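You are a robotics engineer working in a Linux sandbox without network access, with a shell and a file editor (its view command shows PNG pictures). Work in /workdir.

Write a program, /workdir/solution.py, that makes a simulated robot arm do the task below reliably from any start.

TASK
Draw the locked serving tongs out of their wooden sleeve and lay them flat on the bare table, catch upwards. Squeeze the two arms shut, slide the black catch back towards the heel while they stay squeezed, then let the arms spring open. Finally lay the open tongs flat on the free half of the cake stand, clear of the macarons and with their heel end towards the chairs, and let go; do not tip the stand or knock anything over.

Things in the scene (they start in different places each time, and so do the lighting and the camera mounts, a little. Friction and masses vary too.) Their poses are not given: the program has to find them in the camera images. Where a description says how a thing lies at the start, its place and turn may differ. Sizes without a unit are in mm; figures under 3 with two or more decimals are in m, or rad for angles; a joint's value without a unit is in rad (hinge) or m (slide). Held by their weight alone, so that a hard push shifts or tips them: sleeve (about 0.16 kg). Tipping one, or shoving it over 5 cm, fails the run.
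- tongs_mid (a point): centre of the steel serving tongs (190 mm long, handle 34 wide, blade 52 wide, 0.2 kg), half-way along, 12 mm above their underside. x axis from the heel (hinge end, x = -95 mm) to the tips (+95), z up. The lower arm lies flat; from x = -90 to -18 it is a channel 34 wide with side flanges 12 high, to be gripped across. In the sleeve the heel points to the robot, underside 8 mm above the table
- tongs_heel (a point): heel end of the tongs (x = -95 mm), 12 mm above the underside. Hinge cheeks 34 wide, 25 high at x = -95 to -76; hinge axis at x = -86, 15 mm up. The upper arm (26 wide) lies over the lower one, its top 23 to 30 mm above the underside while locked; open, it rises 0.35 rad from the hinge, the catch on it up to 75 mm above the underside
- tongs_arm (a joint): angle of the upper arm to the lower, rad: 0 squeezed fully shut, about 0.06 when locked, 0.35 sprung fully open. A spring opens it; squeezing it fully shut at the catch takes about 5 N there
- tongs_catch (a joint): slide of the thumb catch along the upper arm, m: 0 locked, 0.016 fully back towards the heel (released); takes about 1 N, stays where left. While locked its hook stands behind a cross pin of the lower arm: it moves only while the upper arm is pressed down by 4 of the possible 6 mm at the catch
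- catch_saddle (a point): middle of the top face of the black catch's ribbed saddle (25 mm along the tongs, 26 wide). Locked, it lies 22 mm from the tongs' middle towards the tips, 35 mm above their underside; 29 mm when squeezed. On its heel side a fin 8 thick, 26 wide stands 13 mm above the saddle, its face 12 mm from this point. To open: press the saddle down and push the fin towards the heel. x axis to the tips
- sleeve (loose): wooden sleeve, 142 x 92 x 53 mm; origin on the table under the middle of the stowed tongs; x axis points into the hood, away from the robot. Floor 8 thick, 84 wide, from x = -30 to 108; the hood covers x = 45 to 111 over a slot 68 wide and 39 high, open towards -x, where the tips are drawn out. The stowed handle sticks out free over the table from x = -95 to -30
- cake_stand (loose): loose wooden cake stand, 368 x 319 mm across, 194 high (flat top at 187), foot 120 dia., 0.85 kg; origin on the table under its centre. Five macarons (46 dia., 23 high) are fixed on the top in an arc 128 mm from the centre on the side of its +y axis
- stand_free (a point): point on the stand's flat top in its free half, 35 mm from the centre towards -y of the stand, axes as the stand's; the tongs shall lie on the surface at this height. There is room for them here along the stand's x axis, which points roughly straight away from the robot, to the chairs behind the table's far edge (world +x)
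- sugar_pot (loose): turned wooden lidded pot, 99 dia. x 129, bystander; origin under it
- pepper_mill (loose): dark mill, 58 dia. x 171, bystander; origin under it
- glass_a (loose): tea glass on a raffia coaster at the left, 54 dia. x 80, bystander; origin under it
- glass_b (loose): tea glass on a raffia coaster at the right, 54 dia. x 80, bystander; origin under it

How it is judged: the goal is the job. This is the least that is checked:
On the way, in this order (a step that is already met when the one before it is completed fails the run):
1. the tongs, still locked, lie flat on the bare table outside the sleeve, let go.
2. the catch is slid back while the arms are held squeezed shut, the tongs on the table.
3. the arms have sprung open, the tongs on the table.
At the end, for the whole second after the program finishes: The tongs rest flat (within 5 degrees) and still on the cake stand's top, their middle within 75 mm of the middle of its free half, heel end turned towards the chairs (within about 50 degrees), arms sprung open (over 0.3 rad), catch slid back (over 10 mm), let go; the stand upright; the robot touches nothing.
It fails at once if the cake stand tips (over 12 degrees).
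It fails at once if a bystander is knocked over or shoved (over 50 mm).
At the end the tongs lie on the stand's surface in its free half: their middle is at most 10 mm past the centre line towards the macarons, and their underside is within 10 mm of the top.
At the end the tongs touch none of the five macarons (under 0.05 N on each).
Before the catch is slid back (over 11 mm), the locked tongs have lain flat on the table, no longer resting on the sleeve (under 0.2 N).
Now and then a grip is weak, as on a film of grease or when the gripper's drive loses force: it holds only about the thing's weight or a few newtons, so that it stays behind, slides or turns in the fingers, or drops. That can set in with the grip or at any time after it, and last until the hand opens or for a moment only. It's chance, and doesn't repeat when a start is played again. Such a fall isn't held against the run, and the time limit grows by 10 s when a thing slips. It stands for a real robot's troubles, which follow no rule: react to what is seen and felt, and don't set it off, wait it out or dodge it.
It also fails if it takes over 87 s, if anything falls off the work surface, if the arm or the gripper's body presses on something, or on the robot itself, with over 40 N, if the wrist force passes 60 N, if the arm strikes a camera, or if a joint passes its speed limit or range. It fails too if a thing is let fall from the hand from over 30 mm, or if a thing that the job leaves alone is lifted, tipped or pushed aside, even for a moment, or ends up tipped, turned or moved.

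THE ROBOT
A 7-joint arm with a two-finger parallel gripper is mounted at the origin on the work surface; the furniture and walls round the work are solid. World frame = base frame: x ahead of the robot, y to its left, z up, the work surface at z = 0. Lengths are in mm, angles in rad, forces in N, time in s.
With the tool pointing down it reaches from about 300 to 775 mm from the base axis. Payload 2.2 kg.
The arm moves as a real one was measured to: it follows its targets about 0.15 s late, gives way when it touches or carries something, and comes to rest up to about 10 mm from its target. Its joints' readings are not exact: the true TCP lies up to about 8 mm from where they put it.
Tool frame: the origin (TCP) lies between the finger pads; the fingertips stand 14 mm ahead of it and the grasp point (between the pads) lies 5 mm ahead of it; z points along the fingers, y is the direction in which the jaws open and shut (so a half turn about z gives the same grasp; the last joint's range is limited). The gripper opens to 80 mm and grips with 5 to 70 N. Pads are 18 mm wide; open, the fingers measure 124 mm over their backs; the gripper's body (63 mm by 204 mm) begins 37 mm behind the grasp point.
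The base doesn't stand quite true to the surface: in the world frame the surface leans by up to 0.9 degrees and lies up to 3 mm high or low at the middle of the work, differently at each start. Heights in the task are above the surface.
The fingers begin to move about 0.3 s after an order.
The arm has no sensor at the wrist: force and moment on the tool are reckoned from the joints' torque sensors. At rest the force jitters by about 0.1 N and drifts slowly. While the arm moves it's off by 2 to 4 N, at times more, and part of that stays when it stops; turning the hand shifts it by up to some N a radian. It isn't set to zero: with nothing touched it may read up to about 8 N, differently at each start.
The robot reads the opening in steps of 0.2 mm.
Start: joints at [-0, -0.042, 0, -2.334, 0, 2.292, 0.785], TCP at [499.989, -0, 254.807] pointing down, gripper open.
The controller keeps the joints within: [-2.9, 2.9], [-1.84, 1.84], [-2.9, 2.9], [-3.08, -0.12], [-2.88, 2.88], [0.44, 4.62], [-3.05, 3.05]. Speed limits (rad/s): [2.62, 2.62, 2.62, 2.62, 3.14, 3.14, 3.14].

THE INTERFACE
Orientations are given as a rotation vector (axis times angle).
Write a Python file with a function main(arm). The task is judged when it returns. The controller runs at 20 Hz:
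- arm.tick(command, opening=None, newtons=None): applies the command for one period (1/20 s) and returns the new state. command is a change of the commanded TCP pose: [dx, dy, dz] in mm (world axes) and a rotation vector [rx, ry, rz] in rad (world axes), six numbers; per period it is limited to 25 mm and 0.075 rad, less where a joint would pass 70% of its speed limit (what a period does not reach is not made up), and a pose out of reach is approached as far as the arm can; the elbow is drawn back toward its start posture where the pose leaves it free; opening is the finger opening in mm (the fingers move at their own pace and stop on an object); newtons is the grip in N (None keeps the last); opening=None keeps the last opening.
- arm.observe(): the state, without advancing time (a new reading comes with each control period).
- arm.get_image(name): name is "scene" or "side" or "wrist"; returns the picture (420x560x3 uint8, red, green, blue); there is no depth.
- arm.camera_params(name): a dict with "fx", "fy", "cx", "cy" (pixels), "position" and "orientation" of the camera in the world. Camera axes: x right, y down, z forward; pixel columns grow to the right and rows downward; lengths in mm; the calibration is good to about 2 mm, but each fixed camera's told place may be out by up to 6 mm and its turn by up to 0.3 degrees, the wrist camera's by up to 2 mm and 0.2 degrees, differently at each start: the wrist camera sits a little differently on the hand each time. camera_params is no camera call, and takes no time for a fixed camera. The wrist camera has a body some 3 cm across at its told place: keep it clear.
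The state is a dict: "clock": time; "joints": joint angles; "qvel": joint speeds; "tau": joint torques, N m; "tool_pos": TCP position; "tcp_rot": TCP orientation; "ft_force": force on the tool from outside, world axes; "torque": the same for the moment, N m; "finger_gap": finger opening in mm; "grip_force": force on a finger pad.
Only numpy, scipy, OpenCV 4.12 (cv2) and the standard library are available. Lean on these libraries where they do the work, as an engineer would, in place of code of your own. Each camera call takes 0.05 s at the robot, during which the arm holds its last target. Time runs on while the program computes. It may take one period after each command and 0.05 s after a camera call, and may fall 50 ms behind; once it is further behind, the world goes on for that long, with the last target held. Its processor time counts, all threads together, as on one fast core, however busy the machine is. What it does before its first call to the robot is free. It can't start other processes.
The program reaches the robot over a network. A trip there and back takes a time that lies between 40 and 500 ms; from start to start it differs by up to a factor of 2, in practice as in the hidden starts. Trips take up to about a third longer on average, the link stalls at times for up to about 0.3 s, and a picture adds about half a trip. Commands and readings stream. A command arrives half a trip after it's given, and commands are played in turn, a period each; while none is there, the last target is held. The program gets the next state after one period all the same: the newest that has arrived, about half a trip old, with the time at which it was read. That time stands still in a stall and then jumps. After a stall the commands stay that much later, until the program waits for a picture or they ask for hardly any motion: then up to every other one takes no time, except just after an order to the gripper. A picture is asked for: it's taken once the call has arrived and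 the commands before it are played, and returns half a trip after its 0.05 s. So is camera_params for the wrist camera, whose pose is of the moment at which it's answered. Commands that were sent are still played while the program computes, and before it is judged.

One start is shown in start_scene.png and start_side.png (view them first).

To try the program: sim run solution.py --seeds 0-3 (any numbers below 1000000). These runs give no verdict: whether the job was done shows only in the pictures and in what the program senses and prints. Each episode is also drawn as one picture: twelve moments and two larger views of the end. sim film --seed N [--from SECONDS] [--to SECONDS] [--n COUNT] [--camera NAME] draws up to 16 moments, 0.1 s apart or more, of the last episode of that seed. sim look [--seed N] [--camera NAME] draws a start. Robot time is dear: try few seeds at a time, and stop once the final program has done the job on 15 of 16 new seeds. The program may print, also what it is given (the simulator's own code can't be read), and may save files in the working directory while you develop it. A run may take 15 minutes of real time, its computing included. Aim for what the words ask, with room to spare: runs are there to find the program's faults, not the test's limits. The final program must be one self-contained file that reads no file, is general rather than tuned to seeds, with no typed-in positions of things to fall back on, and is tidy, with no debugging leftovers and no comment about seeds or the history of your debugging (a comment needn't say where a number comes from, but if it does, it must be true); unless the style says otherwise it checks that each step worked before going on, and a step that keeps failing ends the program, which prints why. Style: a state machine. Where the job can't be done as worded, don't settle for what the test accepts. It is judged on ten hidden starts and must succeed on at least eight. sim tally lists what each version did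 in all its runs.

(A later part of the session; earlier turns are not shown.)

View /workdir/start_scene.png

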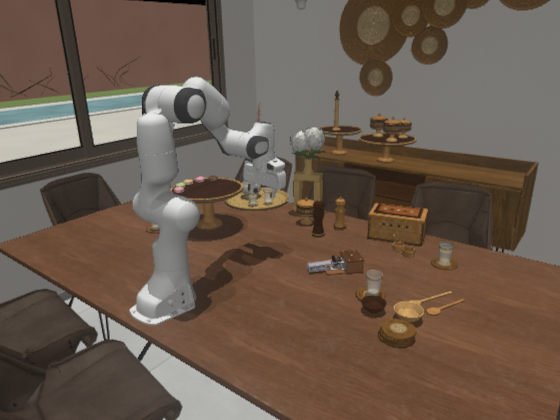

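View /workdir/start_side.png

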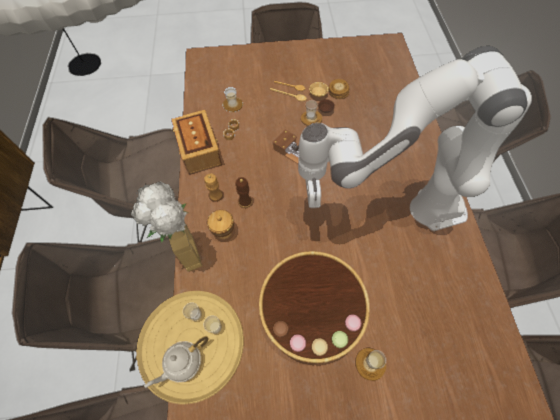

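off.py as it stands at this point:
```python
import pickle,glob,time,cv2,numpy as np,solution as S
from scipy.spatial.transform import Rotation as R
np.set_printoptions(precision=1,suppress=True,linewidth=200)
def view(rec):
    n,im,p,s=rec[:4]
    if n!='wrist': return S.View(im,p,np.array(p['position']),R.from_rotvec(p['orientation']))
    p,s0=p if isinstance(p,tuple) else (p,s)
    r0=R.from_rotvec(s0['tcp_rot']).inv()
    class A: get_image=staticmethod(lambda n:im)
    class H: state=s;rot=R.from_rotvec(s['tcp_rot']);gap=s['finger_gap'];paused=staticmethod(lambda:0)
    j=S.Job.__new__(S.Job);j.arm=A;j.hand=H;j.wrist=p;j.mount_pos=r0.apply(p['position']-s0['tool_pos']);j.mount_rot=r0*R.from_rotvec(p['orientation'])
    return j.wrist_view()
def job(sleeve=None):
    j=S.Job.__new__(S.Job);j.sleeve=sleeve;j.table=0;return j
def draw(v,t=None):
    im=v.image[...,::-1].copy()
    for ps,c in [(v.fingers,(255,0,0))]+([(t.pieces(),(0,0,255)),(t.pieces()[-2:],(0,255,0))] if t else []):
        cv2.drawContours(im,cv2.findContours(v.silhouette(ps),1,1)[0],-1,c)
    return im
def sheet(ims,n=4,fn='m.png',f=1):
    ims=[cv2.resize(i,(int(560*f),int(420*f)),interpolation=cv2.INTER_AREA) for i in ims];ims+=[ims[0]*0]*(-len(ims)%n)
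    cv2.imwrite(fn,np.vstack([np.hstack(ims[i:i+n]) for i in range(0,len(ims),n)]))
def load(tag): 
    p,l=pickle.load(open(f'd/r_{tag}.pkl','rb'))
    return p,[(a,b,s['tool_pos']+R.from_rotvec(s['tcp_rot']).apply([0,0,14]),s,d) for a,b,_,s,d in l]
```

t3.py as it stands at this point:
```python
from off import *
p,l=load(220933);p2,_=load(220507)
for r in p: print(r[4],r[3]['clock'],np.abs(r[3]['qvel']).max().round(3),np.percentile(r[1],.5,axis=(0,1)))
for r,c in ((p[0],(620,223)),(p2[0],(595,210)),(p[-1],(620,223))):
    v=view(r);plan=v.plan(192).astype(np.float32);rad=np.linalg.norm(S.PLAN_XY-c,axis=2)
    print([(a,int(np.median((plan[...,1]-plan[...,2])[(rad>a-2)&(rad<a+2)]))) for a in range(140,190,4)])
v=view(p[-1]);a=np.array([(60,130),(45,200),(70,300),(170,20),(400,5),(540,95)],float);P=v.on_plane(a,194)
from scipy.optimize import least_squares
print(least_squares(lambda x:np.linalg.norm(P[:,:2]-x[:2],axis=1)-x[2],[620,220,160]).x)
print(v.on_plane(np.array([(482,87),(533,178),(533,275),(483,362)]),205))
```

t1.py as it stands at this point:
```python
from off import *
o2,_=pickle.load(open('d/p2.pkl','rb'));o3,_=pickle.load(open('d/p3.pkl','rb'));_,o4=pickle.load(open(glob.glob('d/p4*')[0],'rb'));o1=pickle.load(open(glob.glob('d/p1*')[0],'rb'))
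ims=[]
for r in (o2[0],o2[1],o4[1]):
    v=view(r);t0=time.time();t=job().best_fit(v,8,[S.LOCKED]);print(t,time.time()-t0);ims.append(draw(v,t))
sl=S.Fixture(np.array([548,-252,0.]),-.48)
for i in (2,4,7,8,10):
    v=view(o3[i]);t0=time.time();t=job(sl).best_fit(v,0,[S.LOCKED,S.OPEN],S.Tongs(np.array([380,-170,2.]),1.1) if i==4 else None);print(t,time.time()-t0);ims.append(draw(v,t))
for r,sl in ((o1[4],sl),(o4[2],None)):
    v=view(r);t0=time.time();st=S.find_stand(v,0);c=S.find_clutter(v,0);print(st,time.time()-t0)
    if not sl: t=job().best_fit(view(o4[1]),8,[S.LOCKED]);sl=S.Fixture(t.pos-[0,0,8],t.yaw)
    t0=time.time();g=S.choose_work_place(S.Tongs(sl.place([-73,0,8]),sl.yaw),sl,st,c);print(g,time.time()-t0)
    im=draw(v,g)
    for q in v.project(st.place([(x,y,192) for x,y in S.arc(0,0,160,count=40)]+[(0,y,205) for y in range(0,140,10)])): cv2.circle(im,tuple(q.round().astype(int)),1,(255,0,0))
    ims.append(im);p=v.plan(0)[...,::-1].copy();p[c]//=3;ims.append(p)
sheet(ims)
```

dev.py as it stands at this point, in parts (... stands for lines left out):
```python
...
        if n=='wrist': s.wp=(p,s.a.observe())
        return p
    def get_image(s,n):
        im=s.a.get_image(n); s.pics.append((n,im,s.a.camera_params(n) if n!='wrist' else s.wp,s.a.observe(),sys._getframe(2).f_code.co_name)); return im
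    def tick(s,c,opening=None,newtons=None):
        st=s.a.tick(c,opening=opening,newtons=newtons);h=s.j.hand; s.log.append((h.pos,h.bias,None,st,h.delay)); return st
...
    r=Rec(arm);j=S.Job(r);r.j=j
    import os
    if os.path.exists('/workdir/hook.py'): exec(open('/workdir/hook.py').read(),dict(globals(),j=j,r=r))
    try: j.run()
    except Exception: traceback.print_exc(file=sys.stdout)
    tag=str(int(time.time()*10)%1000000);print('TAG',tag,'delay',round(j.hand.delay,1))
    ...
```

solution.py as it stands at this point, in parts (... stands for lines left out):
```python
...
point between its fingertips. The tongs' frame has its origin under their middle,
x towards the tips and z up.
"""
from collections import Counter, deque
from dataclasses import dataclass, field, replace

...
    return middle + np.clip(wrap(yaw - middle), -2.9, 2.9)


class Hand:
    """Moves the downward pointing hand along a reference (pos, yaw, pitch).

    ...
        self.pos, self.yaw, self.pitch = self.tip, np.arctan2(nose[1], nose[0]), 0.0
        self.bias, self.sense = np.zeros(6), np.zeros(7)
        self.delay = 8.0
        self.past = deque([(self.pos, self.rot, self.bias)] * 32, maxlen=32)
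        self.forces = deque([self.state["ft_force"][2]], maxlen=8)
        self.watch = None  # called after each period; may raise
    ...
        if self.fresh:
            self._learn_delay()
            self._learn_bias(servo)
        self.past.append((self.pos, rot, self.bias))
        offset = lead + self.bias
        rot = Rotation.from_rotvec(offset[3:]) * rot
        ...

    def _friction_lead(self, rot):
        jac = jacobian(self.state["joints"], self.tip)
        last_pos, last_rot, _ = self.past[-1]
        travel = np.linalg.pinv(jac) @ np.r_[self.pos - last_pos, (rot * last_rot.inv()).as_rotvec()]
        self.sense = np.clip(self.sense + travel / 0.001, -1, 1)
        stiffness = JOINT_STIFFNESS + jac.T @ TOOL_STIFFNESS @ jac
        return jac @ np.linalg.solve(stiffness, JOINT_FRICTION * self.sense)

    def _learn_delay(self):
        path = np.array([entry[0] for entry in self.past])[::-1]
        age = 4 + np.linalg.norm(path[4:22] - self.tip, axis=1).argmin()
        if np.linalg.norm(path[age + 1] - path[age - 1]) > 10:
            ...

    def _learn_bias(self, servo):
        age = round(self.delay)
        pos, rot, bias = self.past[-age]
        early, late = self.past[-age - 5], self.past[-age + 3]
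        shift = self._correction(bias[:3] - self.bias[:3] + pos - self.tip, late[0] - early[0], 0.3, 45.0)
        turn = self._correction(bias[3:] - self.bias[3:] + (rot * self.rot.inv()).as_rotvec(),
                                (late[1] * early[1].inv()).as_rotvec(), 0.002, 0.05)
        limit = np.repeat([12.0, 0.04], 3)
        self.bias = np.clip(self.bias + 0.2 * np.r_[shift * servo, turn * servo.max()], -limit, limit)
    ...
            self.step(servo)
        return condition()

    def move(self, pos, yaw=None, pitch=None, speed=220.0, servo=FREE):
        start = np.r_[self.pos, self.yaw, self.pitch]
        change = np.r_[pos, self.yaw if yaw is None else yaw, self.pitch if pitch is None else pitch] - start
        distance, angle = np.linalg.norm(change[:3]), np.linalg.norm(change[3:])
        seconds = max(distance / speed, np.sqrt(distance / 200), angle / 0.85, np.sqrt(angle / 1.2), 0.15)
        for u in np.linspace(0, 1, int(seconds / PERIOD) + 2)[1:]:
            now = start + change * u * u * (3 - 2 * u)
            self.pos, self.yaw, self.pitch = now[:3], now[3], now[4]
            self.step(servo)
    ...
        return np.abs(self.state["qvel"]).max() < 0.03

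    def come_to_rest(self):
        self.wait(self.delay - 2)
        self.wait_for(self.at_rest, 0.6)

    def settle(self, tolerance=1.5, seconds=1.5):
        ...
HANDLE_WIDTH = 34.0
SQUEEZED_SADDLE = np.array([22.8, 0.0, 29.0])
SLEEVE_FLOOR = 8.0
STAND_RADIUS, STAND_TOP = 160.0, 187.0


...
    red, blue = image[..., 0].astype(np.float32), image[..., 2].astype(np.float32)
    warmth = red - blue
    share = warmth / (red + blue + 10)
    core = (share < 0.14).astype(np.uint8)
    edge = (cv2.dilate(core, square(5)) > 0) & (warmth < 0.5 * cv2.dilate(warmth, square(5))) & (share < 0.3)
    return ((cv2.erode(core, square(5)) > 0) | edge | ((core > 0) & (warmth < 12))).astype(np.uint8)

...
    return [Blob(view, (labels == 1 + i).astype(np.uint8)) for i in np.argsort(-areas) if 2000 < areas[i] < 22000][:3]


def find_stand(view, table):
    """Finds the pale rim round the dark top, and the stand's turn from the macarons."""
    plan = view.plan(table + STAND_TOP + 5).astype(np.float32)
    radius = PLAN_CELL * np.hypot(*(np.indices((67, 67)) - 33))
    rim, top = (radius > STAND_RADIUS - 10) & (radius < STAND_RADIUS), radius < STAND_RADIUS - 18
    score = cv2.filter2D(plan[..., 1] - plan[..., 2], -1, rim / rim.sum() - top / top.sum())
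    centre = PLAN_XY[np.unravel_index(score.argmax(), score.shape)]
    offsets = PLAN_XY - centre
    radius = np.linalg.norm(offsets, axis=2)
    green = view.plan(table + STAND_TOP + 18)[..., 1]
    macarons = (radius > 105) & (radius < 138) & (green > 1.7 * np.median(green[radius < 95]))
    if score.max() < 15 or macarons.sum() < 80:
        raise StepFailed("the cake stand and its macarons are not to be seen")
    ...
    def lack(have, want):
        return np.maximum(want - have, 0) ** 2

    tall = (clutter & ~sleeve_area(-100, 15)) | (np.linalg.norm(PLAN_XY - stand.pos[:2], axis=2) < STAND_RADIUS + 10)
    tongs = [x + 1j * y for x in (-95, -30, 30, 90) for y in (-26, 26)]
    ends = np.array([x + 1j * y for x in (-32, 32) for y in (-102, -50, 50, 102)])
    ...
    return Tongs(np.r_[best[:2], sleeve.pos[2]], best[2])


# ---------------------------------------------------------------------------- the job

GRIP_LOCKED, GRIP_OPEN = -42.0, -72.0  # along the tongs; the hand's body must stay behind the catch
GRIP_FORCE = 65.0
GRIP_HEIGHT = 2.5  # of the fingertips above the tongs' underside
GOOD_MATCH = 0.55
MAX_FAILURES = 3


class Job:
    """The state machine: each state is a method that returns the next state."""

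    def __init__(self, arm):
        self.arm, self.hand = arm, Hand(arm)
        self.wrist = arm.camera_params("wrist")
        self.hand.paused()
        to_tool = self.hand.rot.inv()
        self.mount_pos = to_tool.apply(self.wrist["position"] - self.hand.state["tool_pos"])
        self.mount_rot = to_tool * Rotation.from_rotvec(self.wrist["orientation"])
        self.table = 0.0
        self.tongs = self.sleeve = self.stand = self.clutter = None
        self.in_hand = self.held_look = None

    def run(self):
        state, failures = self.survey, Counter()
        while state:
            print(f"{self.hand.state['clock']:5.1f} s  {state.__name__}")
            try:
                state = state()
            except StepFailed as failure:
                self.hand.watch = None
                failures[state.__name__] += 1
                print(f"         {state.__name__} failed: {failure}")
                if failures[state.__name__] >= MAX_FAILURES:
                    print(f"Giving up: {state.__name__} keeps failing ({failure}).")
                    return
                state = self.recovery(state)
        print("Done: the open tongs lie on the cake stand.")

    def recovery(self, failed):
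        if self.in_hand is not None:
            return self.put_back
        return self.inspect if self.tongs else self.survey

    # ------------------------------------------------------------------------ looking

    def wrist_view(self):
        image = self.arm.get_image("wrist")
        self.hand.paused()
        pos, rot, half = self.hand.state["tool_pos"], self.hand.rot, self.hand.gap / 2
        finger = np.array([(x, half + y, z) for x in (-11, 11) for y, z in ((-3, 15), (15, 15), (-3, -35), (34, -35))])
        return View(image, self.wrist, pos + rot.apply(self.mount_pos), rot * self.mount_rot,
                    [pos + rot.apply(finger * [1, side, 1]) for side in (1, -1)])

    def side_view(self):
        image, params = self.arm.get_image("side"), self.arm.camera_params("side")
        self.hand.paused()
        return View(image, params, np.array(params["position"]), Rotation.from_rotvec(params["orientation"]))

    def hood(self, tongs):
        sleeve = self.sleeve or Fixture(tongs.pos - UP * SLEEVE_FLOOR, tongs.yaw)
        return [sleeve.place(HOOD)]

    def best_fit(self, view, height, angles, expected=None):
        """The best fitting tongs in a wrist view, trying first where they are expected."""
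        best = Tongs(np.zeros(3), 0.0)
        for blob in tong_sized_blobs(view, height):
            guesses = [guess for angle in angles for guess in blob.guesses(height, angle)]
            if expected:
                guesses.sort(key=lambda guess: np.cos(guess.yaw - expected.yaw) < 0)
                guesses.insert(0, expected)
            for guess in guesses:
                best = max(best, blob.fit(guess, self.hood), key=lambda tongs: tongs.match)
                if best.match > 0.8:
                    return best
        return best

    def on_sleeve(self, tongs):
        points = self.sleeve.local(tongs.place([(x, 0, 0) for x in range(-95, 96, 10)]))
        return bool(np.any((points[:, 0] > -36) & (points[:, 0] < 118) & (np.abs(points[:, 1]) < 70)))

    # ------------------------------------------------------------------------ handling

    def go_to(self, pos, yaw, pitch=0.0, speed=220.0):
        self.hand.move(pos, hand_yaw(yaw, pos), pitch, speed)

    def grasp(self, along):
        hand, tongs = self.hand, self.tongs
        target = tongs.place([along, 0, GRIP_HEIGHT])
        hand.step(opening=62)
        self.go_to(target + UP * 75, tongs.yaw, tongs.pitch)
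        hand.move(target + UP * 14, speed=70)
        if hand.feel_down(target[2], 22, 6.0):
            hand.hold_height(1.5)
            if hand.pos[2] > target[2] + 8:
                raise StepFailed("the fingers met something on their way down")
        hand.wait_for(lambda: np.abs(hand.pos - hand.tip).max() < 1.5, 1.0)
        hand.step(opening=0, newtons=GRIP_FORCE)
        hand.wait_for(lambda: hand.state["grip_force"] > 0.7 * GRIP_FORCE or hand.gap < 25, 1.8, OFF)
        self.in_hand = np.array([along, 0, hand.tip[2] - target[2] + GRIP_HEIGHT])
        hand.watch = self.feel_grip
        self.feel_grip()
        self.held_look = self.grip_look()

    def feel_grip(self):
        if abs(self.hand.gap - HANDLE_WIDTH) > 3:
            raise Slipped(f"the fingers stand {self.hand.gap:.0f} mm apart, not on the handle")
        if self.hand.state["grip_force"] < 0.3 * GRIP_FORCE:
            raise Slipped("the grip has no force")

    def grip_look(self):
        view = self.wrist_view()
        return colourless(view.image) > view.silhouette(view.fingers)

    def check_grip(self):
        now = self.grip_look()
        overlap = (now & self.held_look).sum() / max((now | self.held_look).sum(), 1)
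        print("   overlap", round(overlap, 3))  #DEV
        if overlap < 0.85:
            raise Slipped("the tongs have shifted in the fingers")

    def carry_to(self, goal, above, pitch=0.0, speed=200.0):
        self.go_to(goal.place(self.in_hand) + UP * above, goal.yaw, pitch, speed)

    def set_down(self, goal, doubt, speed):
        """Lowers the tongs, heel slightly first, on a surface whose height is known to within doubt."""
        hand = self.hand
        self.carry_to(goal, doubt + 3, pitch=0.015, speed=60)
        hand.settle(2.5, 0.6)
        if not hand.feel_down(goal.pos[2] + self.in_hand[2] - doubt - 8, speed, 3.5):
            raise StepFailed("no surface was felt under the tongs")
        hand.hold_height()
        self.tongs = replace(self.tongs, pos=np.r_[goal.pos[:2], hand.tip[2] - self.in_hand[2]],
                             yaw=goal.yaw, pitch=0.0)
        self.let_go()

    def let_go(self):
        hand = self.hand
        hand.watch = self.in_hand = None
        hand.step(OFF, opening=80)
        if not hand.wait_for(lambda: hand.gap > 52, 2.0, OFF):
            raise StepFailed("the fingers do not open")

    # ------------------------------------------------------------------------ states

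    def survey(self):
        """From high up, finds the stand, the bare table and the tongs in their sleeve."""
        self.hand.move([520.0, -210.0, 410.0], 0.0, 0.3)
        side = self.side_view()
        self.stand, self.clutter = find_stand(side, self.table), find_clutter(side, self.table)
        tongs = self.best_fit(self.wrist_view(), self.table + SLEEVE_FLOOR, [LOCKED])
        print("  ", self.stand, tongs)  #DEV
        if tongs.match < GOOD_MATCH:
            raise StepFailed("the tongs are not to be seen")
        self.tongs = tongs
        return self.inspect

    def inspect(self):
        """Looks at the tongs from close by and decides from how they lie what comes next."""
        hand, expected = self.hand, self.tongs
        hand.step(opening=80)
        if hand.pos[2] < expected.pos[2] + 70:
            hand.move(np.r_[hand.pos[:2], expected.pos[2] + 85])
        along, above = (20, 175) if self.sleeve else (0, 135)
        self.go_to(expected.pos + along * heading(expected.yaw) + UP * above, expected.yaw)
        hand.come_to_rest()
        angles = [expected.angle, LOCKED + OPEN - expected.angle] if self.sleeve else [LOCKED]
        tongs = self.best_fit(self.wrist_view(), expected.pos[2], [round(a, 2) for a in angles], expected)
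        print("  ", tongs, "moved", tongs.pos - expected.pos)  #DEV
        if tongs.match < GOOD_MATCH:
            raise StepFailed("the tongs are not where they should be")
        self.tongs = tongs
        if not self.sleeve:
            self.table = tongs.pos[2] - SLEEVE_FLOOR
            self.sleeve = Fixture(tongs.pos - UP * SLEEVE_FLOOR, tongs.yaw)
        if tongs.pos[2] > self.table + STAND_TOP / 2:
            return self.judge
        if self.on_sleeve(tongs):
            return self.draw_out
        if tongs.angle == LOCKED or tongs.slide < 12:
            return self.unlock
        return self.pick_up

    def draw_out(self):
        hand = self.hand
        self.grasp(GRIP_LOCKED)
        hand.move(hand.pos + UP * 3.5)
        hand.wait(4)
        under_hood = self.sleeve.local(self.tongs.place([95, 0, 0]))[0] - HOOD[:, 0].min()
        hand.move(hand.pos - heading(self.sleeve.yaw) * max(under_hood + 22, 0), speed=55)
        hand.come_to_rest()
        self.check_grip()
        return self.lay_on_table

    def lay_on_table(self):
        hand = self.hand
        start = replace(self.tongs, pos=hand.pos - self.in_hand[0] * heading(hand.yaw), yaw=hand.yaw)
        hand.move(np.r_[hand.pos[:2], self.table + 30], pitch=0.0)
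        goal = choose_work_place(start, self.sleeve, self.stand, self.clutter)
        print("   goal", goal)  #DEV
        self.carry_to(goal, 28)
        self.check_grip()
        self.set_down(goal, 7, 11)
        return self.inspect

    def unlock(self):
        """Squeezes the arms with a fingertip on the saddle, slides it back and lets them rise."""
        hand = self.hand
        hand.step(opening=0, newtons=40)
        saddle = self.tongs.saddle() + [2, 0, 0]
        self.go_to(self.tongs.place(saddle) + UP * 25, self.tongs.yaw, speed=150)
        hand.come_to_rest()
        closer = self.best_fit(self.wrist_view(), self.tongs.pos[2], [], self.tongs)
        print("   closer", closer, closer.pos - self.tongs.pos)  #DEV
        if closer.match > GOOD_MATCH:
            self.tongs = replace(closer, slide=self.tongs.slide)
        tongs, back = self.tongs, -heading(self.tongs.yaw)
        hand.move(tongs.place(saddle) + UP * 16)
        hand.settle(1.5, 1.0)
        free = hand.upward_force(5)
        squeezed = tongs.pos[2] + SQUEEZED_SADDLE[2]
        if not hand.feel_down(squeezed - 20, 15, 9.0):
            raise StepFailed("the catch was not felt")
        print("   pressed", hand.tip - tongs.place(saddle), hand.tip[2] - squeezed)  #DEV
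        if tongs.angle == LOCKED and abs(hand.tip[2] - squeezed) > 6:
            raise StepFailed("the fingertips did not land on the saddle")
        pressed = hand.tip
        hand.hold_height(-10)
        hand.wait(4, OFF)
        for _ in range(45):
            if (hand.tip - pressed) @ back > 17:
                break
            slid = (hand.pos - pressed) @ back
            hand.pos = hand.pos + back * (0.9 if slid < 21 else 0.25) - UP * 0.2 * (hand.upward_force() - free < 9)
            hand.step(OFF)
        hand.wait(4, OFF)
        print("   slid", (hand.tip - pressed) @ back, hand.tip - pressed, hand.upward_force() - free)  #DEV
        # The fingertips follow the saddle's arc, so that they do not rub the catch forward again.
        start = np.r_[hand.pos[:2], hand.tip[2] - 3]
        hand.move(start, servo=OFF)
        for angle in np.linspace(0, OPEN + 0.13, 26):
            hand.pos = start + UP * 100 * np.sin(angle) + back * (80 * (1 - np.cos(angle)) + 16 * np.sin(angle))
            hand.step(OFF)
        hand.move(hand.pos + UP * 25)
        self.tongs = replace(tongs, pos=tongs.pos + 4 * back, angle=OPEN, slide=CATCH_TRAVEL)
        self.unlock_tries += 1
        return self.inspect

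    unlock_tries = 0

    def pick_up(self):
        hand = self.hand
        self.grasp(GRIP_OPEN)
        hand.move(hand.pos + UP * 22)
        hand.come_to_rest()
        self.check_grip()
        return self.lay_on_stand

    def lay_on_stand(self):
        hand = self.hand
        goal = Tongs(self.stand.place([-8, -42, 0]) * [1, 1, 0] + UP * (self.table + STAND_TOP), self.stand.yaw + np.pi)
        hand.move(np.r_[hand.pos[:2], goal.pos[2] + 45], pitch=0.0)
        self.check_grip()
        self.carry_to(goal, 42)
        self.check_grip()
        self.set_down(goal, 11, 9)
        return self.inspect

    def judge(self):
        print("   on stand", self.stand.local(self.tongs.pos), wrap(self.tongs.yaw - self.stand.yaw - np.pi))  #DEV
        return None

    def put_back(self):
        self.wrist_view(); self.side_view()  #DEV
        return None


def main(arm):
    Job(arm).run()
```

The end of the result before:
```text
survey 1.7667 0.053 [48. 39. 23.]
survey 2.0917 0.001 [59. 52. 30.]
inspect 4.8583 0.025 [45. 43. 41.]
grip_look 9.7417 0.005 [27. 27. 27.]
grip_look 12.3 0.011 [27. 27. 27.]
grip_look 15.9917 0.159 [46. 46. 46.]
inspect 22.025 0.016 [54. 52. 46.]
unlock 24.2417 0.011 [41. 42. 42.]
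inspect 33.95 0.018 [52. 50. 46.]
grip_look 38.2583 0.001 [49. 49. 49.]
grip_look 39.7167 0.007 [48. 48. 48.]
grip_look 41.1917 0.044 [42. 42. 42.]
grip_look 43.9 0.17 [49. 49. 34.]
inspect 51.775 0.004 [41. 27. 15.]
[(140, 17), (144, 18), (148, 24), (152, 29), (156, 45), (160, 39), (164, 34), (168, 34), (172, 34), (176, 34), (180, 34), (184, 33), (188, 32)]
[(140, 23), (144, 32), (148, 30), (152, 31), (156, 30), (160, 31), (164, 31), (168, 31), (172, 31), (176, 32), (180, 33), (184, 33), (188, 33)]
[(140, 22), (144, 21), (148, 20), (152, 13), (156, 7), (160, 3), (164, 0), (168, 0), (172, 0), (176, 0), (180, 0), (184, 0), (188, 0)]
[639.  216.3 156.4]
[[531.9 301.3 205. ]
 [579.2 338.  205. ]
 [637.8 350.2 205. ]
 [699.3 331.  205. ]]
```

```bash
cd /workdir; cat > t3.py <<'E'
from off import *
p,l=load(220933);ims=[]
for r in (p[0],p[-1]):
    v=view(r);xy=np.array([420,20])+np.moveaxis(np.indices((840,840)),0,-1)/2
    im=cv2.remap(v.image[...,::-1],v.project(np.dstack([xy,np.full((840,840),194)])).astype(np.float32),None,1)
    for k in range(0,840,100):cv2.line(im,(k,0),(k,840),(255,255,255));cv2.line(im,(0,k),(840,k),(255,255,255))
    ims.append(im)
cv2.imwrite('m.png',np.hstack(ims))
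E
python3 t3.py
```

View /workdir/m.png

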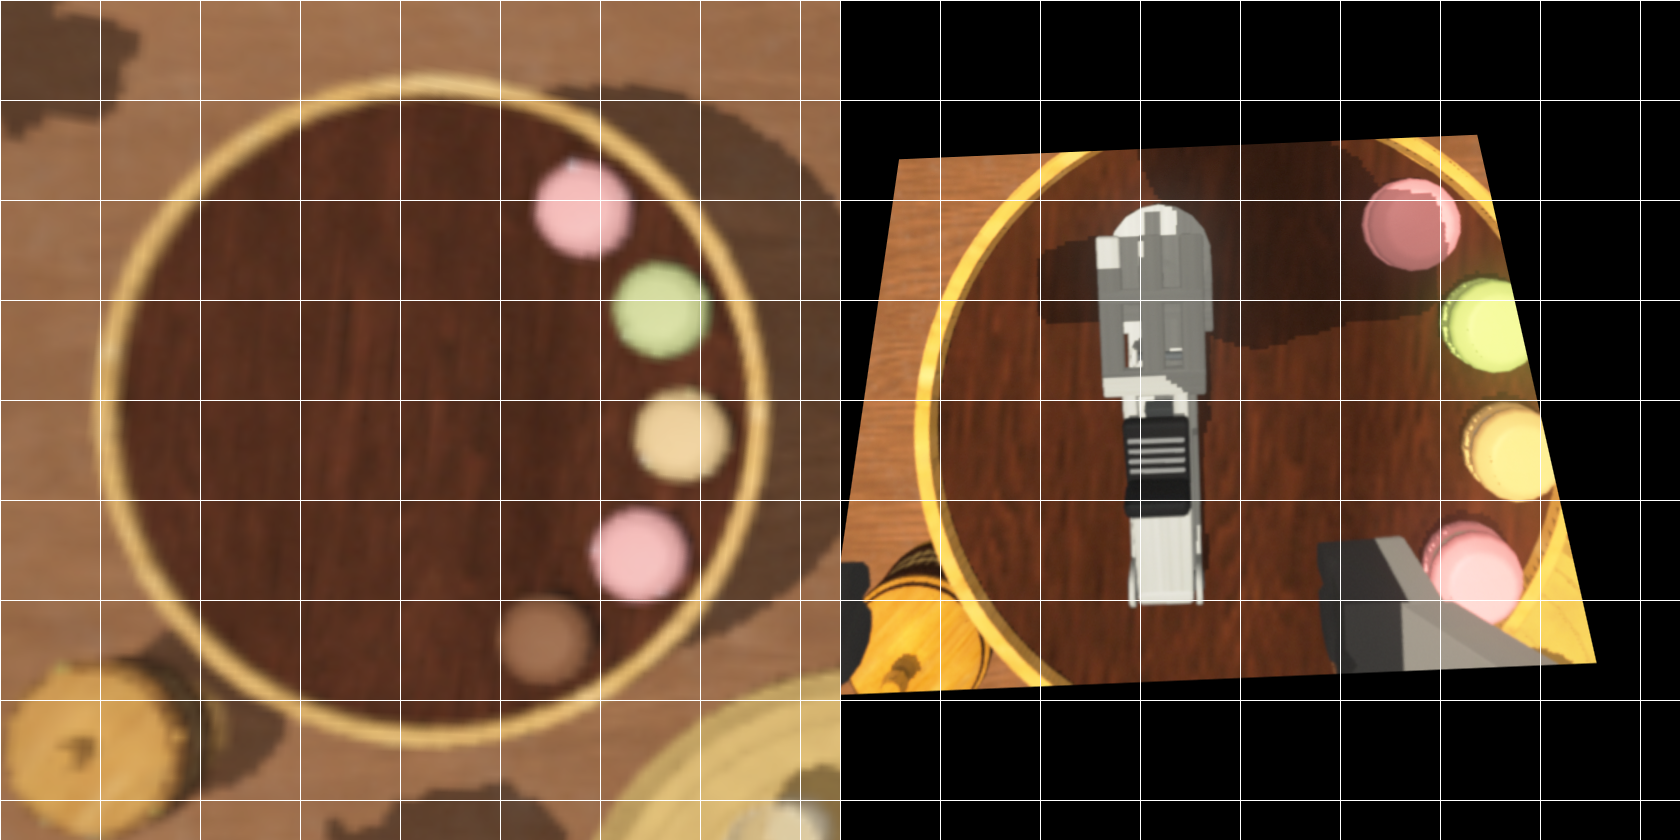

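```bash
cd /workdir; python3 - <<'E'
s=open('solution.py').read()
def rep(a,b):
    global s
    assert s.count(a)==1,(s.count(a),a)
    s=s.replace(a,b)
# motion
rep("self.past = deque([(self.pos, self.rot, self.bias)] * 32, maxlen=32)","self.past = deque([Moment(self.pos, self.rot, self.bias, OFF)] * 32, maxlen=32)")
rep("from collections import Counter, deque","from collections import Counter, deque, namedtuple")
rep("class Hand:",'Moment = namedtuple("Moment", "pos rot bias servo")\n\n\nclass Hand:')
rep("self.past.append((self.pos, rot, self.bias))","self.past.append(Moment(self.pos, rot, self.bias, servo))")
rep('''        last_pos, last_rot, _ = self.past[-1]
        travel = np.linalg.pinv(jac) @ np.r_[self.pos - last_pos, (rot * last_rot.inv()).as_rotvec()]''','''        last = self.past[-1]
        travel = np.linalg.pinv(jac) @ np.r_[self.pos - last.pos, (rot * last.rot.inv()).as_rotvec()]''')
rep("[entry[0] for entry in self.past]","[moment.pos for moment in self.past]")
rep("        pos, rot, bias = self.past[-age]\n","        pos, rot, bias, servo_then = self.past[-age]\n        servo = servo * servo_then\n")
rep("late[0] - early[0]","late.pos - early.pos");rep("(late[1] * early[1].inv())","(late.rot * early.rot.inv())")
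rep('''    def move(self, pos, yaw=None, pitch=None, speed=220.0, servo=FREE):''','''    def move(self, pos, yaw=None, pitch=None, speed=200.0, servo=OFF):''')
rep("np.sqrt(distance / 200), angle / 0.85, np.sqrt(angle / 1.2), 0.15)","np.sqrt(distance / 160), angle / 0.75, np.sqrt(angle), 0.15)")
rep("now = start + change * u * u * (3 - 2 * u)","now = start + change * u ** 3 * (10 - 15 * u + 6 * u * u)")
rep('''        self.wait(self.delay - 2)
        self.wait_for(self.at_rest, 0.6)''','''        self.wait(self.delay - 4, OFF)
        self.wait_for(self.at_rest, 0.6, OFF)''')
rep("STAND_RADIUS, STAND_TOP = 160.0, 187.0","STAND_RADIUS, RIM_WIDTH, STAND_TOP = 169.0, 12.0, 187.0")
rep('''    core = (share < 0.14).astype(np.uint8)
''','''    core = (share < np.clip(0.55 * np.percentile(share[::4, ::4], 70), 0.14, 0.21)).astype(np.uint8)
''')
rep('''    plan = view.plan(table + STAND_TOP + 5).astype(np.float32)
    radius = PLAN_CELL * np.hypot(*(np.indices((67, 67)) - 33))
    rim, top = (radius > STAND_RADIUS - 10) & (radius < STAND_RADIUS), radius < STAND_RADIUS - 18
    score = cv2.filter2D(plan[..., 1] - plan[..., 2], -1, rim / rim.sum() - top / top.sum())
''','''    green = view.plan(table + STAND_TOP + 7)[..., 1].astype(np.float32)
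    beyond = PLAN_CELL * np.hypot(*(np.indices((75, 75)) - 37)) - STAND_RADIUS
    rings = [(beyond > a) & (beyond < b) for a, b in ((-RIM_WIDTH, 0), (-45, -RIM_WIDTH - 4), (4, 14))]
    rim, inside, outside = (cv2.filter2D(green, -1, ring / ring.sum()) for ring in rings)
    score = rim - np.maximum(inside, outside)
''')
rep("(radius < 138)","(radius < 146)")
rep("< STAND_RADIUS + 10)","< STAND_RADIUS + 5)")
rep('''def find_stand(''','''def edges(view):
    """Brightness edges on whatever is colourless and not a finger."""
    light = np.log(view.image[..., 1].astype(np.float32) + 10)
    inner = cv2.erode(colourless(view.image), square(9)) > view.silhouette(view.fingers)
    return np.clip(cv2.GaussianBlur(light, None, 3) - cv2.GaussianBlur(light, None, 9), -0.2, 0.2) * inner


class GripMark:
    """Remembers where the catch shows in the wrist view just after a grasp."""
    RANGE = 90

    def __init__(self, view, tongs):
        self.box = cv2.boundingRect(view.silhouette(tongs.pieces()[-2:]))
        x, y, width, height = self.box
        self.pattern = edges(view)[y:y + height, x:x + width]

    def has_moved(self, view):
        x, y, width, height = self.box
        area = np.pad(edges(view), self.RANGE)[y:y + height + 2 * self.RANGE, x:x + width + 2 * self.RANGE]
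        _, likeness, _, place = cv2.minMaxLoc(cv2.matchTemplate(area, self.pattern, cv2.TM_CCORR_NORMED))
        print("   mark", round(likeness, 2), np.subtract(place, self.RANGE))  #DEV
        return likeness < 0.5 or np.hypot(*np.subtract(place, self.RANGE)) > 28


def find_droop(view, tongs, pivot):
    """The angle by which held tongs hang down about pivot (in their frame), from their silhouette."""
    hidden = view.silhouette(view.fingers)
    seen, centre = colourless(view.image) > hidden, tongs.place(pivot)

    def overlap(droop):
        turned = replace(tongs, pitch=tongs.pitch - droop)
        drawn = view.silhouette(replace(turned, pos=turned.pos + centre - turned.place(pivot)).pieces()) > hidden
        return (drawn & seen).sum() / max((drawn | seen).sum(), 1)

    return max(np.linspace(0, 1.55, 24), key=overlap)


def find_stand(''')
i=s.index('# ---------------------------------------------------------------------------- the job')
s=s[:i]+'''# ---------------------------------------------------------------------------- the job

GRIP_LOCKED, GRIP_OPEN = -42.0, -72.0  # along the tongs; the hand's body must stay behind the catch
GRIP_FORCE = 65.0
GRIP_HEIGHT = 2.5  # of the fingertips above the tongs' underside
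SERVING_PLACE = np.array([0.0, -42.0, STAND_TOP])  # in the stand's frame
MACARONS = np.array([(x, y, 0.0) for x, y in arc(0, 0, 128, np.pi / 2 - 0.98, np.pi / 2 + 0.98, 5)])
SURVEY_POSES = ((520.0, -210.0, 410.0), (400.0, -210.0, 410.0), (600.0, -260.0, 410.0))
GOOD_MATCH = 0.55
SLID_BACK = 12.5
MAX_FAILURES = 4


class Impossible(Exception):
    """The job cannot go on from how things lie."""


class Job:
    """The state machine: each state is a method that returns the next state."""

    def __init__(self, arm):
        self.arm, self.hand = arm, Hand(arm)
        self.wrist = arm.camera_params("wrist")
        self.hand.paused()
        to_tool = self.hand.rot.inv()
        self.mount_pos = to_tool.apply(self.wrist["position"] - self.hand.state["tool_pos"])
        self.mount_rot = to_tool * Rotation.from_rotvec(self.wrist["orientation"])
        self.table = 0.0
        self.sleeve = self.stand = self.clutter = None
        self.tongs = None  # as last seen or laid down
        self.located = False  # whether they have been seen from close by since they were last touched
        self.in_hand = self.mark = None  # the fingertips in the held tongs' frame, and how that looks
        self.failures = Counter()

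    def run(self):
        state = self.survey
        while state:
            print(f"{self.hand.state['clock']:5.1f} s  {state.__name__}")
            try:
                state = state()
            except StepFailed as failure:
                print(f"         {state.__name__} failed: {failure}")
                self.failures[state.__name__] += 1
                if self.failures[state.__name__] >= MAX_FAILURES:
                    raise Impossible(f"{state.__name__} keeps failing ({failure})") from failure
                state = self.recovery()

    def recovery(self):
        self.hand.watch = None
        if self.sleeve is None:
            return self.survey
        if self.in_hand is not None:
            return self.put_back
        return self.next_task() if self.located else self.search

    def next_task(self):
        """The state that suits the tongs as they were just seen."""
        ready = self.tongs.angle == OPEN and self.tongs.slide > SLID_BACK
        if self.on_stand(self.tongs):
            if not ready:
                raise Impossible("the tongs lie on the stand with their catch forward")
            return self.pick_up if self.serving_fault() else None
        if ready:
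            return self.pick_up
        return self.draw_out if self.on_sleeve(self.tongs) else self.unlock

    # ------------------------------------------------------------------------ looking

    def wrist_view(self):
        image = self.arm.get_image("wrist")
        self.hand.paused()
        pos, rot, half = self.hand.state["tool_pos"], self.hand.rot, self.hand.gap / 2
        finger = np.array([(x, half + y, z) for x in (-11, 11) for y, z in ((-3, 15), (15, 15), (-3, -35), (34, -35))])
        return View(image, self.wrist, pos + rot.apply(self.mount_pos), rot * self.mount_rot,
                    [pos + rot.apply(finger * [1, side, 1]) for side in (1, -1)])

    def side_view(self):
        image, params = self.arm.get_image("side"), self.arm.camera_params("side")
        self.hand.paused()
        return View(image, params, np.array(params["position"]), Rotation.from_rotvec(params["orientation"]))

    def hood(self, tongs):
        sleeve = self.sleeve or Fixture(tongs.pos - UP * SLEEVE_FLOOR, tongs.yaw)
        return [sleeve.place(HOOD)]

    def best_fit(self, view, height, angles, expected=None):
        """The best fitting tongs in a wrist view, trying first where they are expected."""
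        best = Tongs(np.zeros(3), 0.0)
        for blob in tong_sized_blobs(view, height):
            guesses = [guess for angle in angles for guess in blob.guesses(height, angle)]
            for guess in ([expected] if expected else []) + guesses:
                best = max(best, blob.fit(guess, self.hood), key=lambda tongs: tongs.match)
                if best.match > 0.8:
                    return best
        return best

    def look_closely(self):
        """Updates the tongs' pose, angle and catch from above where they are expected."""
        hand, expected = self.hand, self.tongs
        along, above, angles = (20, 175, (LOCKED, OPEN)) if self.sleeve else (0, 135, (LOCKED,))
        hand.step(OFF, opening=80)
        self.rise_to(expected.pos[2] + 90)
        self.go_to(expected.pos + along * heading(expected.yaw) + UP * above, expected.yaw)
        hand.come_to_rest()
        tongs = self.best_fit(self.wrist_view(), expected.pos[2], angles, expected)
        print("  ", tongs, "moved", tongs.pos - expected.pos)  #DEV
        if tongs.match < GOOD_MATCH:
            raise StepFailed("the tongs are not seen lying flat where they should")
        self.tongs, self.located = tongs, True

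    def on_sleeve(self, tongs):
        points = self.sleeve.local(tongs.place([(x, 0, 0) for x in range(-95, 96, 10)]))
        return bool(np.any((points[:, 0] > -36) & (points[:, 0] < 118) & (np.abs(points[:, 1]) < 70)))

    def on_stand(self, tongs):
        return tongs.pos[2] > self.table + STAND_TOP / 2

    def from_stand(self, point):
        return np.linalg.norm((point - self.stand.pos)[..., :2], axis=-1)

    def serving_fault(self):
        """What is wrong with how the tongs lie on the stand, or None."""
        middle = self.stand.local(self.tongs.pos)
        outline = self.tongs.place([(x, y, 0) for x in range(-95, 96, 19) for y in (-26, 26)])
        if middle[1] > -10 or np.hypot(middle[0], middle[1] + 35) > 55:
            return "they are not in the middle of the free half"
        if abs(wrap(self.tongs.yaw - np.pi)) > 0.65:
            return "their heel is not towards the chairs"
        if np.linalg.norm((outline[:, None] - self.stand.place(MACARONS))[..., :2], axis=2).min() < 38:
            return "they are close to a macaron"
        if self.from_stand(outline).max() > STAND_RADIUS - RIM_WIDTH:
            return "they reach the rim"
        return None

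    # ------------------------------------------------------------------------ handling

    def go_to(self, pos, yaw, pitch=0.0, speed=200.0, servo=OFF):
        self.hand.move(pos, hand_yaw(yaw, pos), pitch, speed, servo)

    def rise_to(self, height):
        if self.hand.pos[2] < height - 15:
            self.hand.move(np.r_[self.hand.pos[:2], height], pitch=0.0)

    def held_tongs(self):
        """Where the tongs are if they have not slipped."""
        yaw, pitch, _ = self.hand.rot.as_euler("ZYX") * [1, -1, 1]
        return replace(self.tongs, pos=self.hand.tip - attitude(yaw, pitch).apply(self.in_hand), yaw=yaw, pitch=pitch)

    def grasp(self, along):
        hand, tongs = self.hand, self.tongs
        target = tongs.place([along, 0, GRIP_HEIGHT])
        self.located = False
        hand.step(OFF, opening=64)
        self.go_to(target + UP * 75, tongs.yaw, tongs.pitch)
        hand.move(target + UP * 14, speed=55, servo=LEVEL)
        if hand.feel_down(target[2], 22, 6.0):
            hand.hold_height(1.5)
            if hand.pos[2] > target[2] + 8:
                raise StepFailed("the fingers met something on their way down")
        hand.wait_for(lambda: np.abs(hand.pos - hand.tip).max() < 1.5, 1.5)
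        hand.step(opening=0, newtons=GRIP_FORCE)
        hand.wait_for(lambda: hand.state["grip_force"] > 0.7 * GRIP_FORCE or hand.gap < 25, 1.8, OFF)
        self.in_hand = np.array([along, 0, hand.tip[2] - target[2] + GRIP_HEIGHT])
        print("   grasped", hand.tip - target, hand.gap, hand.state["grip_force"])  #DEV
        hand.watch = self.feel_grip
        self.feel_grip()
        self.mark = GripMark(self.wrist_view(), self.held_tongs())

    def feel_grip(self):
        if abs(self.hand.gap - HANDLE_WIDTH) > 3:
            raise Slipped(f"the fingers stand {self.hand.gap:.0f} mm apart, not on the handle")
        if self.hand.state["grip_force"] < 0.3 * GRIP_FORCE:
            raise Slipped("the grip has no force")

    def check_grip(self):
        if self.mark.has_moved(self.wrist_view()):
            raise Slipped("the tongs have shifted in the fingers")

    def carry_to(self, goal, above, pitch=0.0, speed=180.0, servo=OFF):
        self.go_to(goal.place(self.in_hand) + UP * above, goal.yaw, pitch, speed, servo)

    def set_down(self, goal, doubt, speed):
        """Lowers the tongs, heel slightly first, on a surface whose height is known to within doubt."""
        hand = self.hand
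        self.carry_to(goal, doubt + 3, pitch=0.015, speed=40, servo=FREE)
        hand.wait(hand.delay)
        if not hand.feel_down(goal.pos[2] + self.in_hand[2] - doubt - 10, speed, 3.5):
            raise StepFailed("no surface was felt under the tongs")
        hand.hold_height()
        print("   set down", self.held_tongs().pos - goal.pos)  #DEV
        self.let_go()

    def let_go(self):
        hand = self.hand
        self.tongs = replace(self.held_tongs(), pitch=0.0)
        hand.watch = self.in_hand = None
        hand.step(OFF, opening=80)
        if not hand.wait_for(lambda: hand.gap > 52, 2.5, OFF):
            raise Impossible("the fingers do not open")

    # ------------------------------------------------------------------------ states

    def survey(self):
        """From high up, finds the stand, the bare table and the tongs in their sleeve."""
        self.hand.move(SURVEY_POSES[self.failures.total() % len(SURVEY_POSES)], 0.0, 0.3)
        side = self.side_view()
        self.stand, self.clutter = find_stand(side, self.table), find_clutter(side, self.table)
        self.tongs = self.best_fit(self.wrist_view(), self.table + SLEEVE_FLOOR, (LOCKED,))
        print("  ", self.stand, self.tongs)  #DEV
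        if self.tongs.match < 0.7 * GOOD_MATCH:
            raise StepFailed("the tongs are not to be seen")
        self.look_closely()
        self.sleeve = Fixture(self.tongs.pos - UP * SLEEVE_FLOOR, self.tongs.yaw)
        self.table = self.sleeve.pos[2]
        return self.draw_out

    def draw_out(self):
        """Grips the handle, takes the weight off the sleeve and pulls the tips out of the hood."""
        hand = self.hand
        self.grasp(GRIP_LOCKED)
        hand.move(hand.pos + UP * 6)
        under_hood = self.sleeve.local(self.tongs.place([95, 0, 0]))[0] - HOOD[:, 0].min()
        hand.move(hand.pos - heading(self.sleeve.yaw) * max(under_hood + 24, 0) - UP, speed=45, servo=FREE)
        hand.come_to_rest()
        self.check_grip()
        return self.lay_on_table

    def lay_on_table(self):
        goal = choose_work_place(self.held_tongs(), self.sleeve, self.stand, self.clutter)
        print("   goal", goal)  #DEV
        self.hand.move(np.r_[self.hand.pos[:2], self.table + 30], pitch=0.0)
        self.carry_to(goal, 28)
        self.check_grip()
        self.set_down(goal, 7, 11)
        self.look_closely()
        if self.on_sleeve(self.tongs):
            raise StepFailed("the tongs still rest on the sleeve")
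        return self.next_task()

    def unlock(self):
        """Squeezes the arms with the fingertips on the saddle, slides it back and lets them rise."""
        hand, tongs = self.hand, self.tongs
        self.located = False
        hand.step(OFF, opening=0, newtons=40)
        saddle = tongs.saddle() + [2.5, 0, 0]
        self.go_to(tongs.place(saddle) + UP * 30, tongs.yaw, speed=110)
        hand.come_to_rest()
        closer = self.best_fit(self.wrist_view(), tongs.pos[2], (), tongs)
        print("   closer", closer.match, closer.pos - tongs.pos)  #DEV
        if closer.match > GOOD_MATCH and np.linalg.norm(closer.pos - tongs.pos) < 10:
            tongs = closer
        hand.move(tongs.place(saddle) + UP * 14, speed=20, servo=LEVEL)
        hand.wait_for(lambda: np.abs(hand.pos - hand.tip)[:2].max() < 1.5 and hand.gap < 3, 1.2, LEVEL)
        free = hand.upward_force(5)
        squeezed = tongs.pos[2] + SQUEEZED_SADDLE[2]
        if not hand.feel_down(squeezed - 25, 15, 9.0):
            raise StepFailed("the catch was not felt")
        hand.wait(4, OFF)
        print("   pressed", attitude(tongs.yaw).inv().apply(hand.tip - tongs.place(saddle)), hand.tip[2] - squeezed)  #DEV
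        if tongs.angle == LOCKED and abs(hand.tip[2] - squeezed) > 6:
            raise StepFailed("the fingertips did not land on the saddle")
        back = -heading(tongs.yaw)
        self.slide_catch(back, free)
        self.let_arm_rise(back)
        self.tongs = replace(tongs, pos=tongs.pos + 6 * back, angle=OPEN, slide=CATCH_TRAVEL)
        self.look_closely()
        if self.tongs.angle != OPEN or self.tongs.slide < SLID_BACK:
            raise StepFailed("the tongs are not open with their catch back")
        return self.pick_up

    def slide_catch(self, back, free):
        hand = self.hand
        start, ordered = hand.tip, 0.0
        while (hand.tip - start) @ back < CATCH_TRAVEL + 1 and ordered < 34:
            stride = 0.9 if ordered < 21 else 0.25
            ordered += stride
            hand.pos = hand.pos + back * stride - UP * 0.2 * (hand.upward_force() - free < 10)
            hand.step(OFF)
        hand.wait(5, OFF)
        print("   slid", (hand.tip - start) @ back, hand.tip - start, hand.upward_force() - free)  #DEV

    def let_arm_rise(self, back):
        """Follows the saddle's arc, so that the fingertips do not rub the catch forward again."""
        hand = self.hand
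        start = np.r_[hand.pos[:2], hand.tip[2] - 3]
        hand.move(start)
        for angle in np.linspace(0, OPEN + 0.13, 26):
            hand.pos = start + UP * 100 * np.sin(angle) + back * (80 * (1 - np.cos(angle)) + 14 * np.sin(angle))
            hand.step(OFF)

    def pick_up(self):
        self.grasp(GRIP_OPEN)
        self.hand.move(self.hand.pos + UP * 22)
        self.hand.come_to_rest()
        self.check_grip()
        return self.lay_on_stand

    def lay_on_stand(self):
        hand = self.hand
        goal = Tongs(self.stand.place(SERVING_PLACE) + UP * (self.table - self.stand.pos[2]),
                     np.pi + np.clip(self.stand.yaw, -0.35, 0.35))
        hand.move(np.r_[hand.pos[:2], goal.pos[2] + 45], pitch=0.0)
        self.check_grip()
        self.carry_to(goal, 42)
        self.check_grip()
        self.set_down(goal, 11, 9)
        self.look_closely()
        print("   on stand", self.stand.local(self.tongs.pos), wrap(self.tongs.yaw - self.stand.yaw - np.pi))  #DEV
        if self.on_stand(self.tongs) and self.serving_fault():
            raise StepFailed(self.serving_fault())
        return self.next_task()

    def put_back(self):
        """After a slip, lowers whatever is still in the fingers and lets go of it."""
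        hand = self.hand
        hand.come_to_rest()
        view = self.wrist_view()
        self.side_view()  #DEV
        if hand.gap > 10:
            pivot = self.in_hand + UP * 6
            droop = find_droop(view, self.held_tongs(), pivot)
            length = 95 - self.in_hand[0]
            over_stand = hand.pos[2] > self.table + STAND_TOP - 20 and self.from_stand(hand.pos) < STAND_RADIUS - 30
            if hand.pos[2] > self.table + 100 and not over_stand:
                self.carry_to(replace(self.tongs, pos=np.r_[self.tongs.pos[:2], hand.pos[2]]), 0)
            surface = self.table + STAND_TOP * over_stand
            print("   droop", droop, over_stand)  #DEV
            hand.move(np.r_[hand.pos[:2], min(hand.pos[2], surface + 15 + length * np.sin(droop))])
            lean = np.arcsin(np.clip((hand.pos[2] - surface - 15) / length, 0, 1))
            start = hand.pos
            hand.step(OFF, newtons=15)
            for angle in np.linspace(lean, 0, 2 + int(lean * 50)):
                hand.pos = start + length * (UP * (np.sin(angle) - np.sin(lean))
                                             - heading(hand.yaw) * (np.cos(angle) - np.cos(lean)))
                hand.step(OFF)
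            hand.wait(hand.delay)
            hand.feel_down(surface - 5, 11, 4.0)
            hand.hold_height()
        self.let_go()
        if self.tongs.pos[2] < self.table + 40 or hand.gap > 10 and self.on_stand(self.tongs):
            pass
        return self.search

    def search(self):
        """Looks for the tongs round where they were last known, and then more widely."""
        hand = self.hand
        hand.step(OFF, opening=80)
        self.rise_to(self.table + (STAND_TOP + 110 if self.from_stand(hand.pos) < 330 else 200))
        last = self.tongs.pos[:2]
        for place in (last, (last + self.stand.pos[:2]) / 2, *[pose[:2] for pose in SURVEY_POSES]):
            place = np.multiply(place, np.clip(np.hypot(*place), 380, 600) / np.hypot(*place))
            self.go_to(np.r_[place, 410.0], hand.yaw, 0.15)
            hand.come_to_rest()
            view = self.wrist_view()
            found = max((self.best_fit(view, self.table + height, (LOCKED, OPEN)) for height in (0, STAND_TOP)),
                        key=lambda tongs: tongs.match)
            print("   found", found)  #DEV
            if found.match > GOOD_MATCH:
                self.tongs = found
                self.look_closely()
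                return self.next_task()
        raise Impossible("the tongs are nowhere to be seen lying flat")


def main(arm):
    try:
        Job(arm).run()
        print("Done: the open tongs lie on the free half of the cake stand.")
    except Impossible as reason:
        print(f"Giving up: {reason}.")
'''
open('solution.py','w').write(s)
E
sed -i 's/f_code.co_name))/f_code.co_name))/; s/    try: j.run()/    try: j.run();print("DONE")\n    except S.Impossible as e: print("GIVEUP",e)/' dev.py
cat >> dev.py <<'E'
S.Tongs.__repr__=lambda t:f'T({t.pos} yaw {t.yaw:.2f} p {t.pitch:.2f} r {t.roll:.2f} a {t.angle} s {t.slide:.1f} m {t.match:.2f})'
S.Fixture.__repr__=lambda t:f'F({t.pos} {t.yaw:.2f})'
E
cat >> off.py <<'E'
S.Tongs.__repr__=lambda t:f'T({t.pos} yaw {t.yaw:.2f} p {t.pitch:.2f} r {t.roll:.2f} a {t.angle} s {t.slide:.1f} m {t.match:.2f})'
E
cat > t3.py <<'E'
from off import *
p,l=load(220933);p2,_=load(220507)
for r in (p[0],p2[0]):print(S.find_stand(view(r),0))
print(job().best_fit(view(p[1]),8,[S.LOCKED]),job().best_fit(view(p[2]),8,[S.LOCKED]))
for a,bs,g,an,sl in((3,(4,5),-42,.06,0),(9,(10,11,12),-72,.35,16)):
    v=view(p[a]);s=p[a][3];r=R.from_rotvec(s['tcp_rot']);yaw=r.as_euler('ZYX')[0];t=S.Tongs(s['tool_pos']+r.apply([0,0,14])-S.attitude(yaw).apply([g,0,2.5]),yaw,angle=an,slide=sl)
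    m=S.GripMark(v,t);print(m.box,S.find_droop(v,t,np.array([g,0,8])))
    for b in bs: t0=time.time();m.has_moved(view(p[b]));print(time.time()-t0)
E
python3 t3.py; python3 t1.py | cut -c1-120
```

```text
Fixture(pos=array([625., 235.,   0.]), yaw=np.float64(-0.033992318282733525))
Fixture(pos=array([615., 230.,   0.]), yaw=np.float64(-0.29256690887603964))
T([ 563.3 -298.3    7.4] yaw 0.28 p 0.00 r 0.00 a 0.06 s 0.2 m 0.91) T([ 560.4 -291.6   10.1] yaw 0.29 p 0.00 r 0.00 a 0.06 s -0.1 m 0.96)
(0, 0, 242, 273) 0.0
   mark 0.99 [ 0 -1]
0.01267385482788086
   mark 0.96 [ 1 -3]
0.012005805969238281
(0, 0, 224, 352) 0.0
   mark 0.98 [ 0 -4]
0.014241456985473633
   mark 0.98 [ 0 -3]
0.0141448974609375
   mark 0.98 [ 0 -4]
0.014032602310180664
T([ 546.9 -259.9    6.7] yaw 5.79 p 0.00 r 0.00 a 0.06 s -0.6 m 0.81) 0.058913230895996094
T([ 547.5 -253.3    9.8] yaw 5.81 p 0.00 r 0.00 a 0.06 s 0.8 m 0.95) 0.05691027641296387
T([ 605.4 -355.9    7.5] yaw 0.28 p 0.00 r 0.00 a 0.06 s 0.6 m 0.95) 0.05451655387878418
T([ 381.1 -174.9    1.8] yaw 1.14 p 0.00 r 0.00 a 0.06 s 0.5 m 0.98) 0.04235982894897461
T([ 381.8 -172.4    2.8] yaw 1.15 p 0.00 r 0.00 a 0.06 s 6.3 m 0.98) 0.036809444427490234
T([ 377.3 -182.5    1.2] yaw 1.14 p 0.00 r 0.00 a 0.35 s 17.1 m 0.95) 0.08291459083557129
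T([ 378.6 -182.     1.2] yaw 1.14 p 0.00 r 0.00 a 0.35 s 15.9 m 0.95) 0.08432888984680176
T([ 381.1 -175.7    1.5] yaw 1.14 p 0.00 r 0.00 a 0.35 s 15.8 m 0.83) 0.07685446739196777
Fixture(pos=array([595., 240.,   0.]), yaw=np.float64(0.033123096581888944)) 0.017433643341064453
T([ 380. -140.    0.] yaw 2.82 p 0.00 r 0.00 a 0.06 s 0.0 m 0.00) 0.02840256690979004
Fixture(pos=array([565., 275.,   0.]), yaw=np.float64(0.1447397438200273)) 0.017879009246826172
T([ 360.  -120.    -0.5] yaw 2.94 p 0.00 r 0.00 a 0.06 s 0.0 m 0.00) 0.02756214141845703
```

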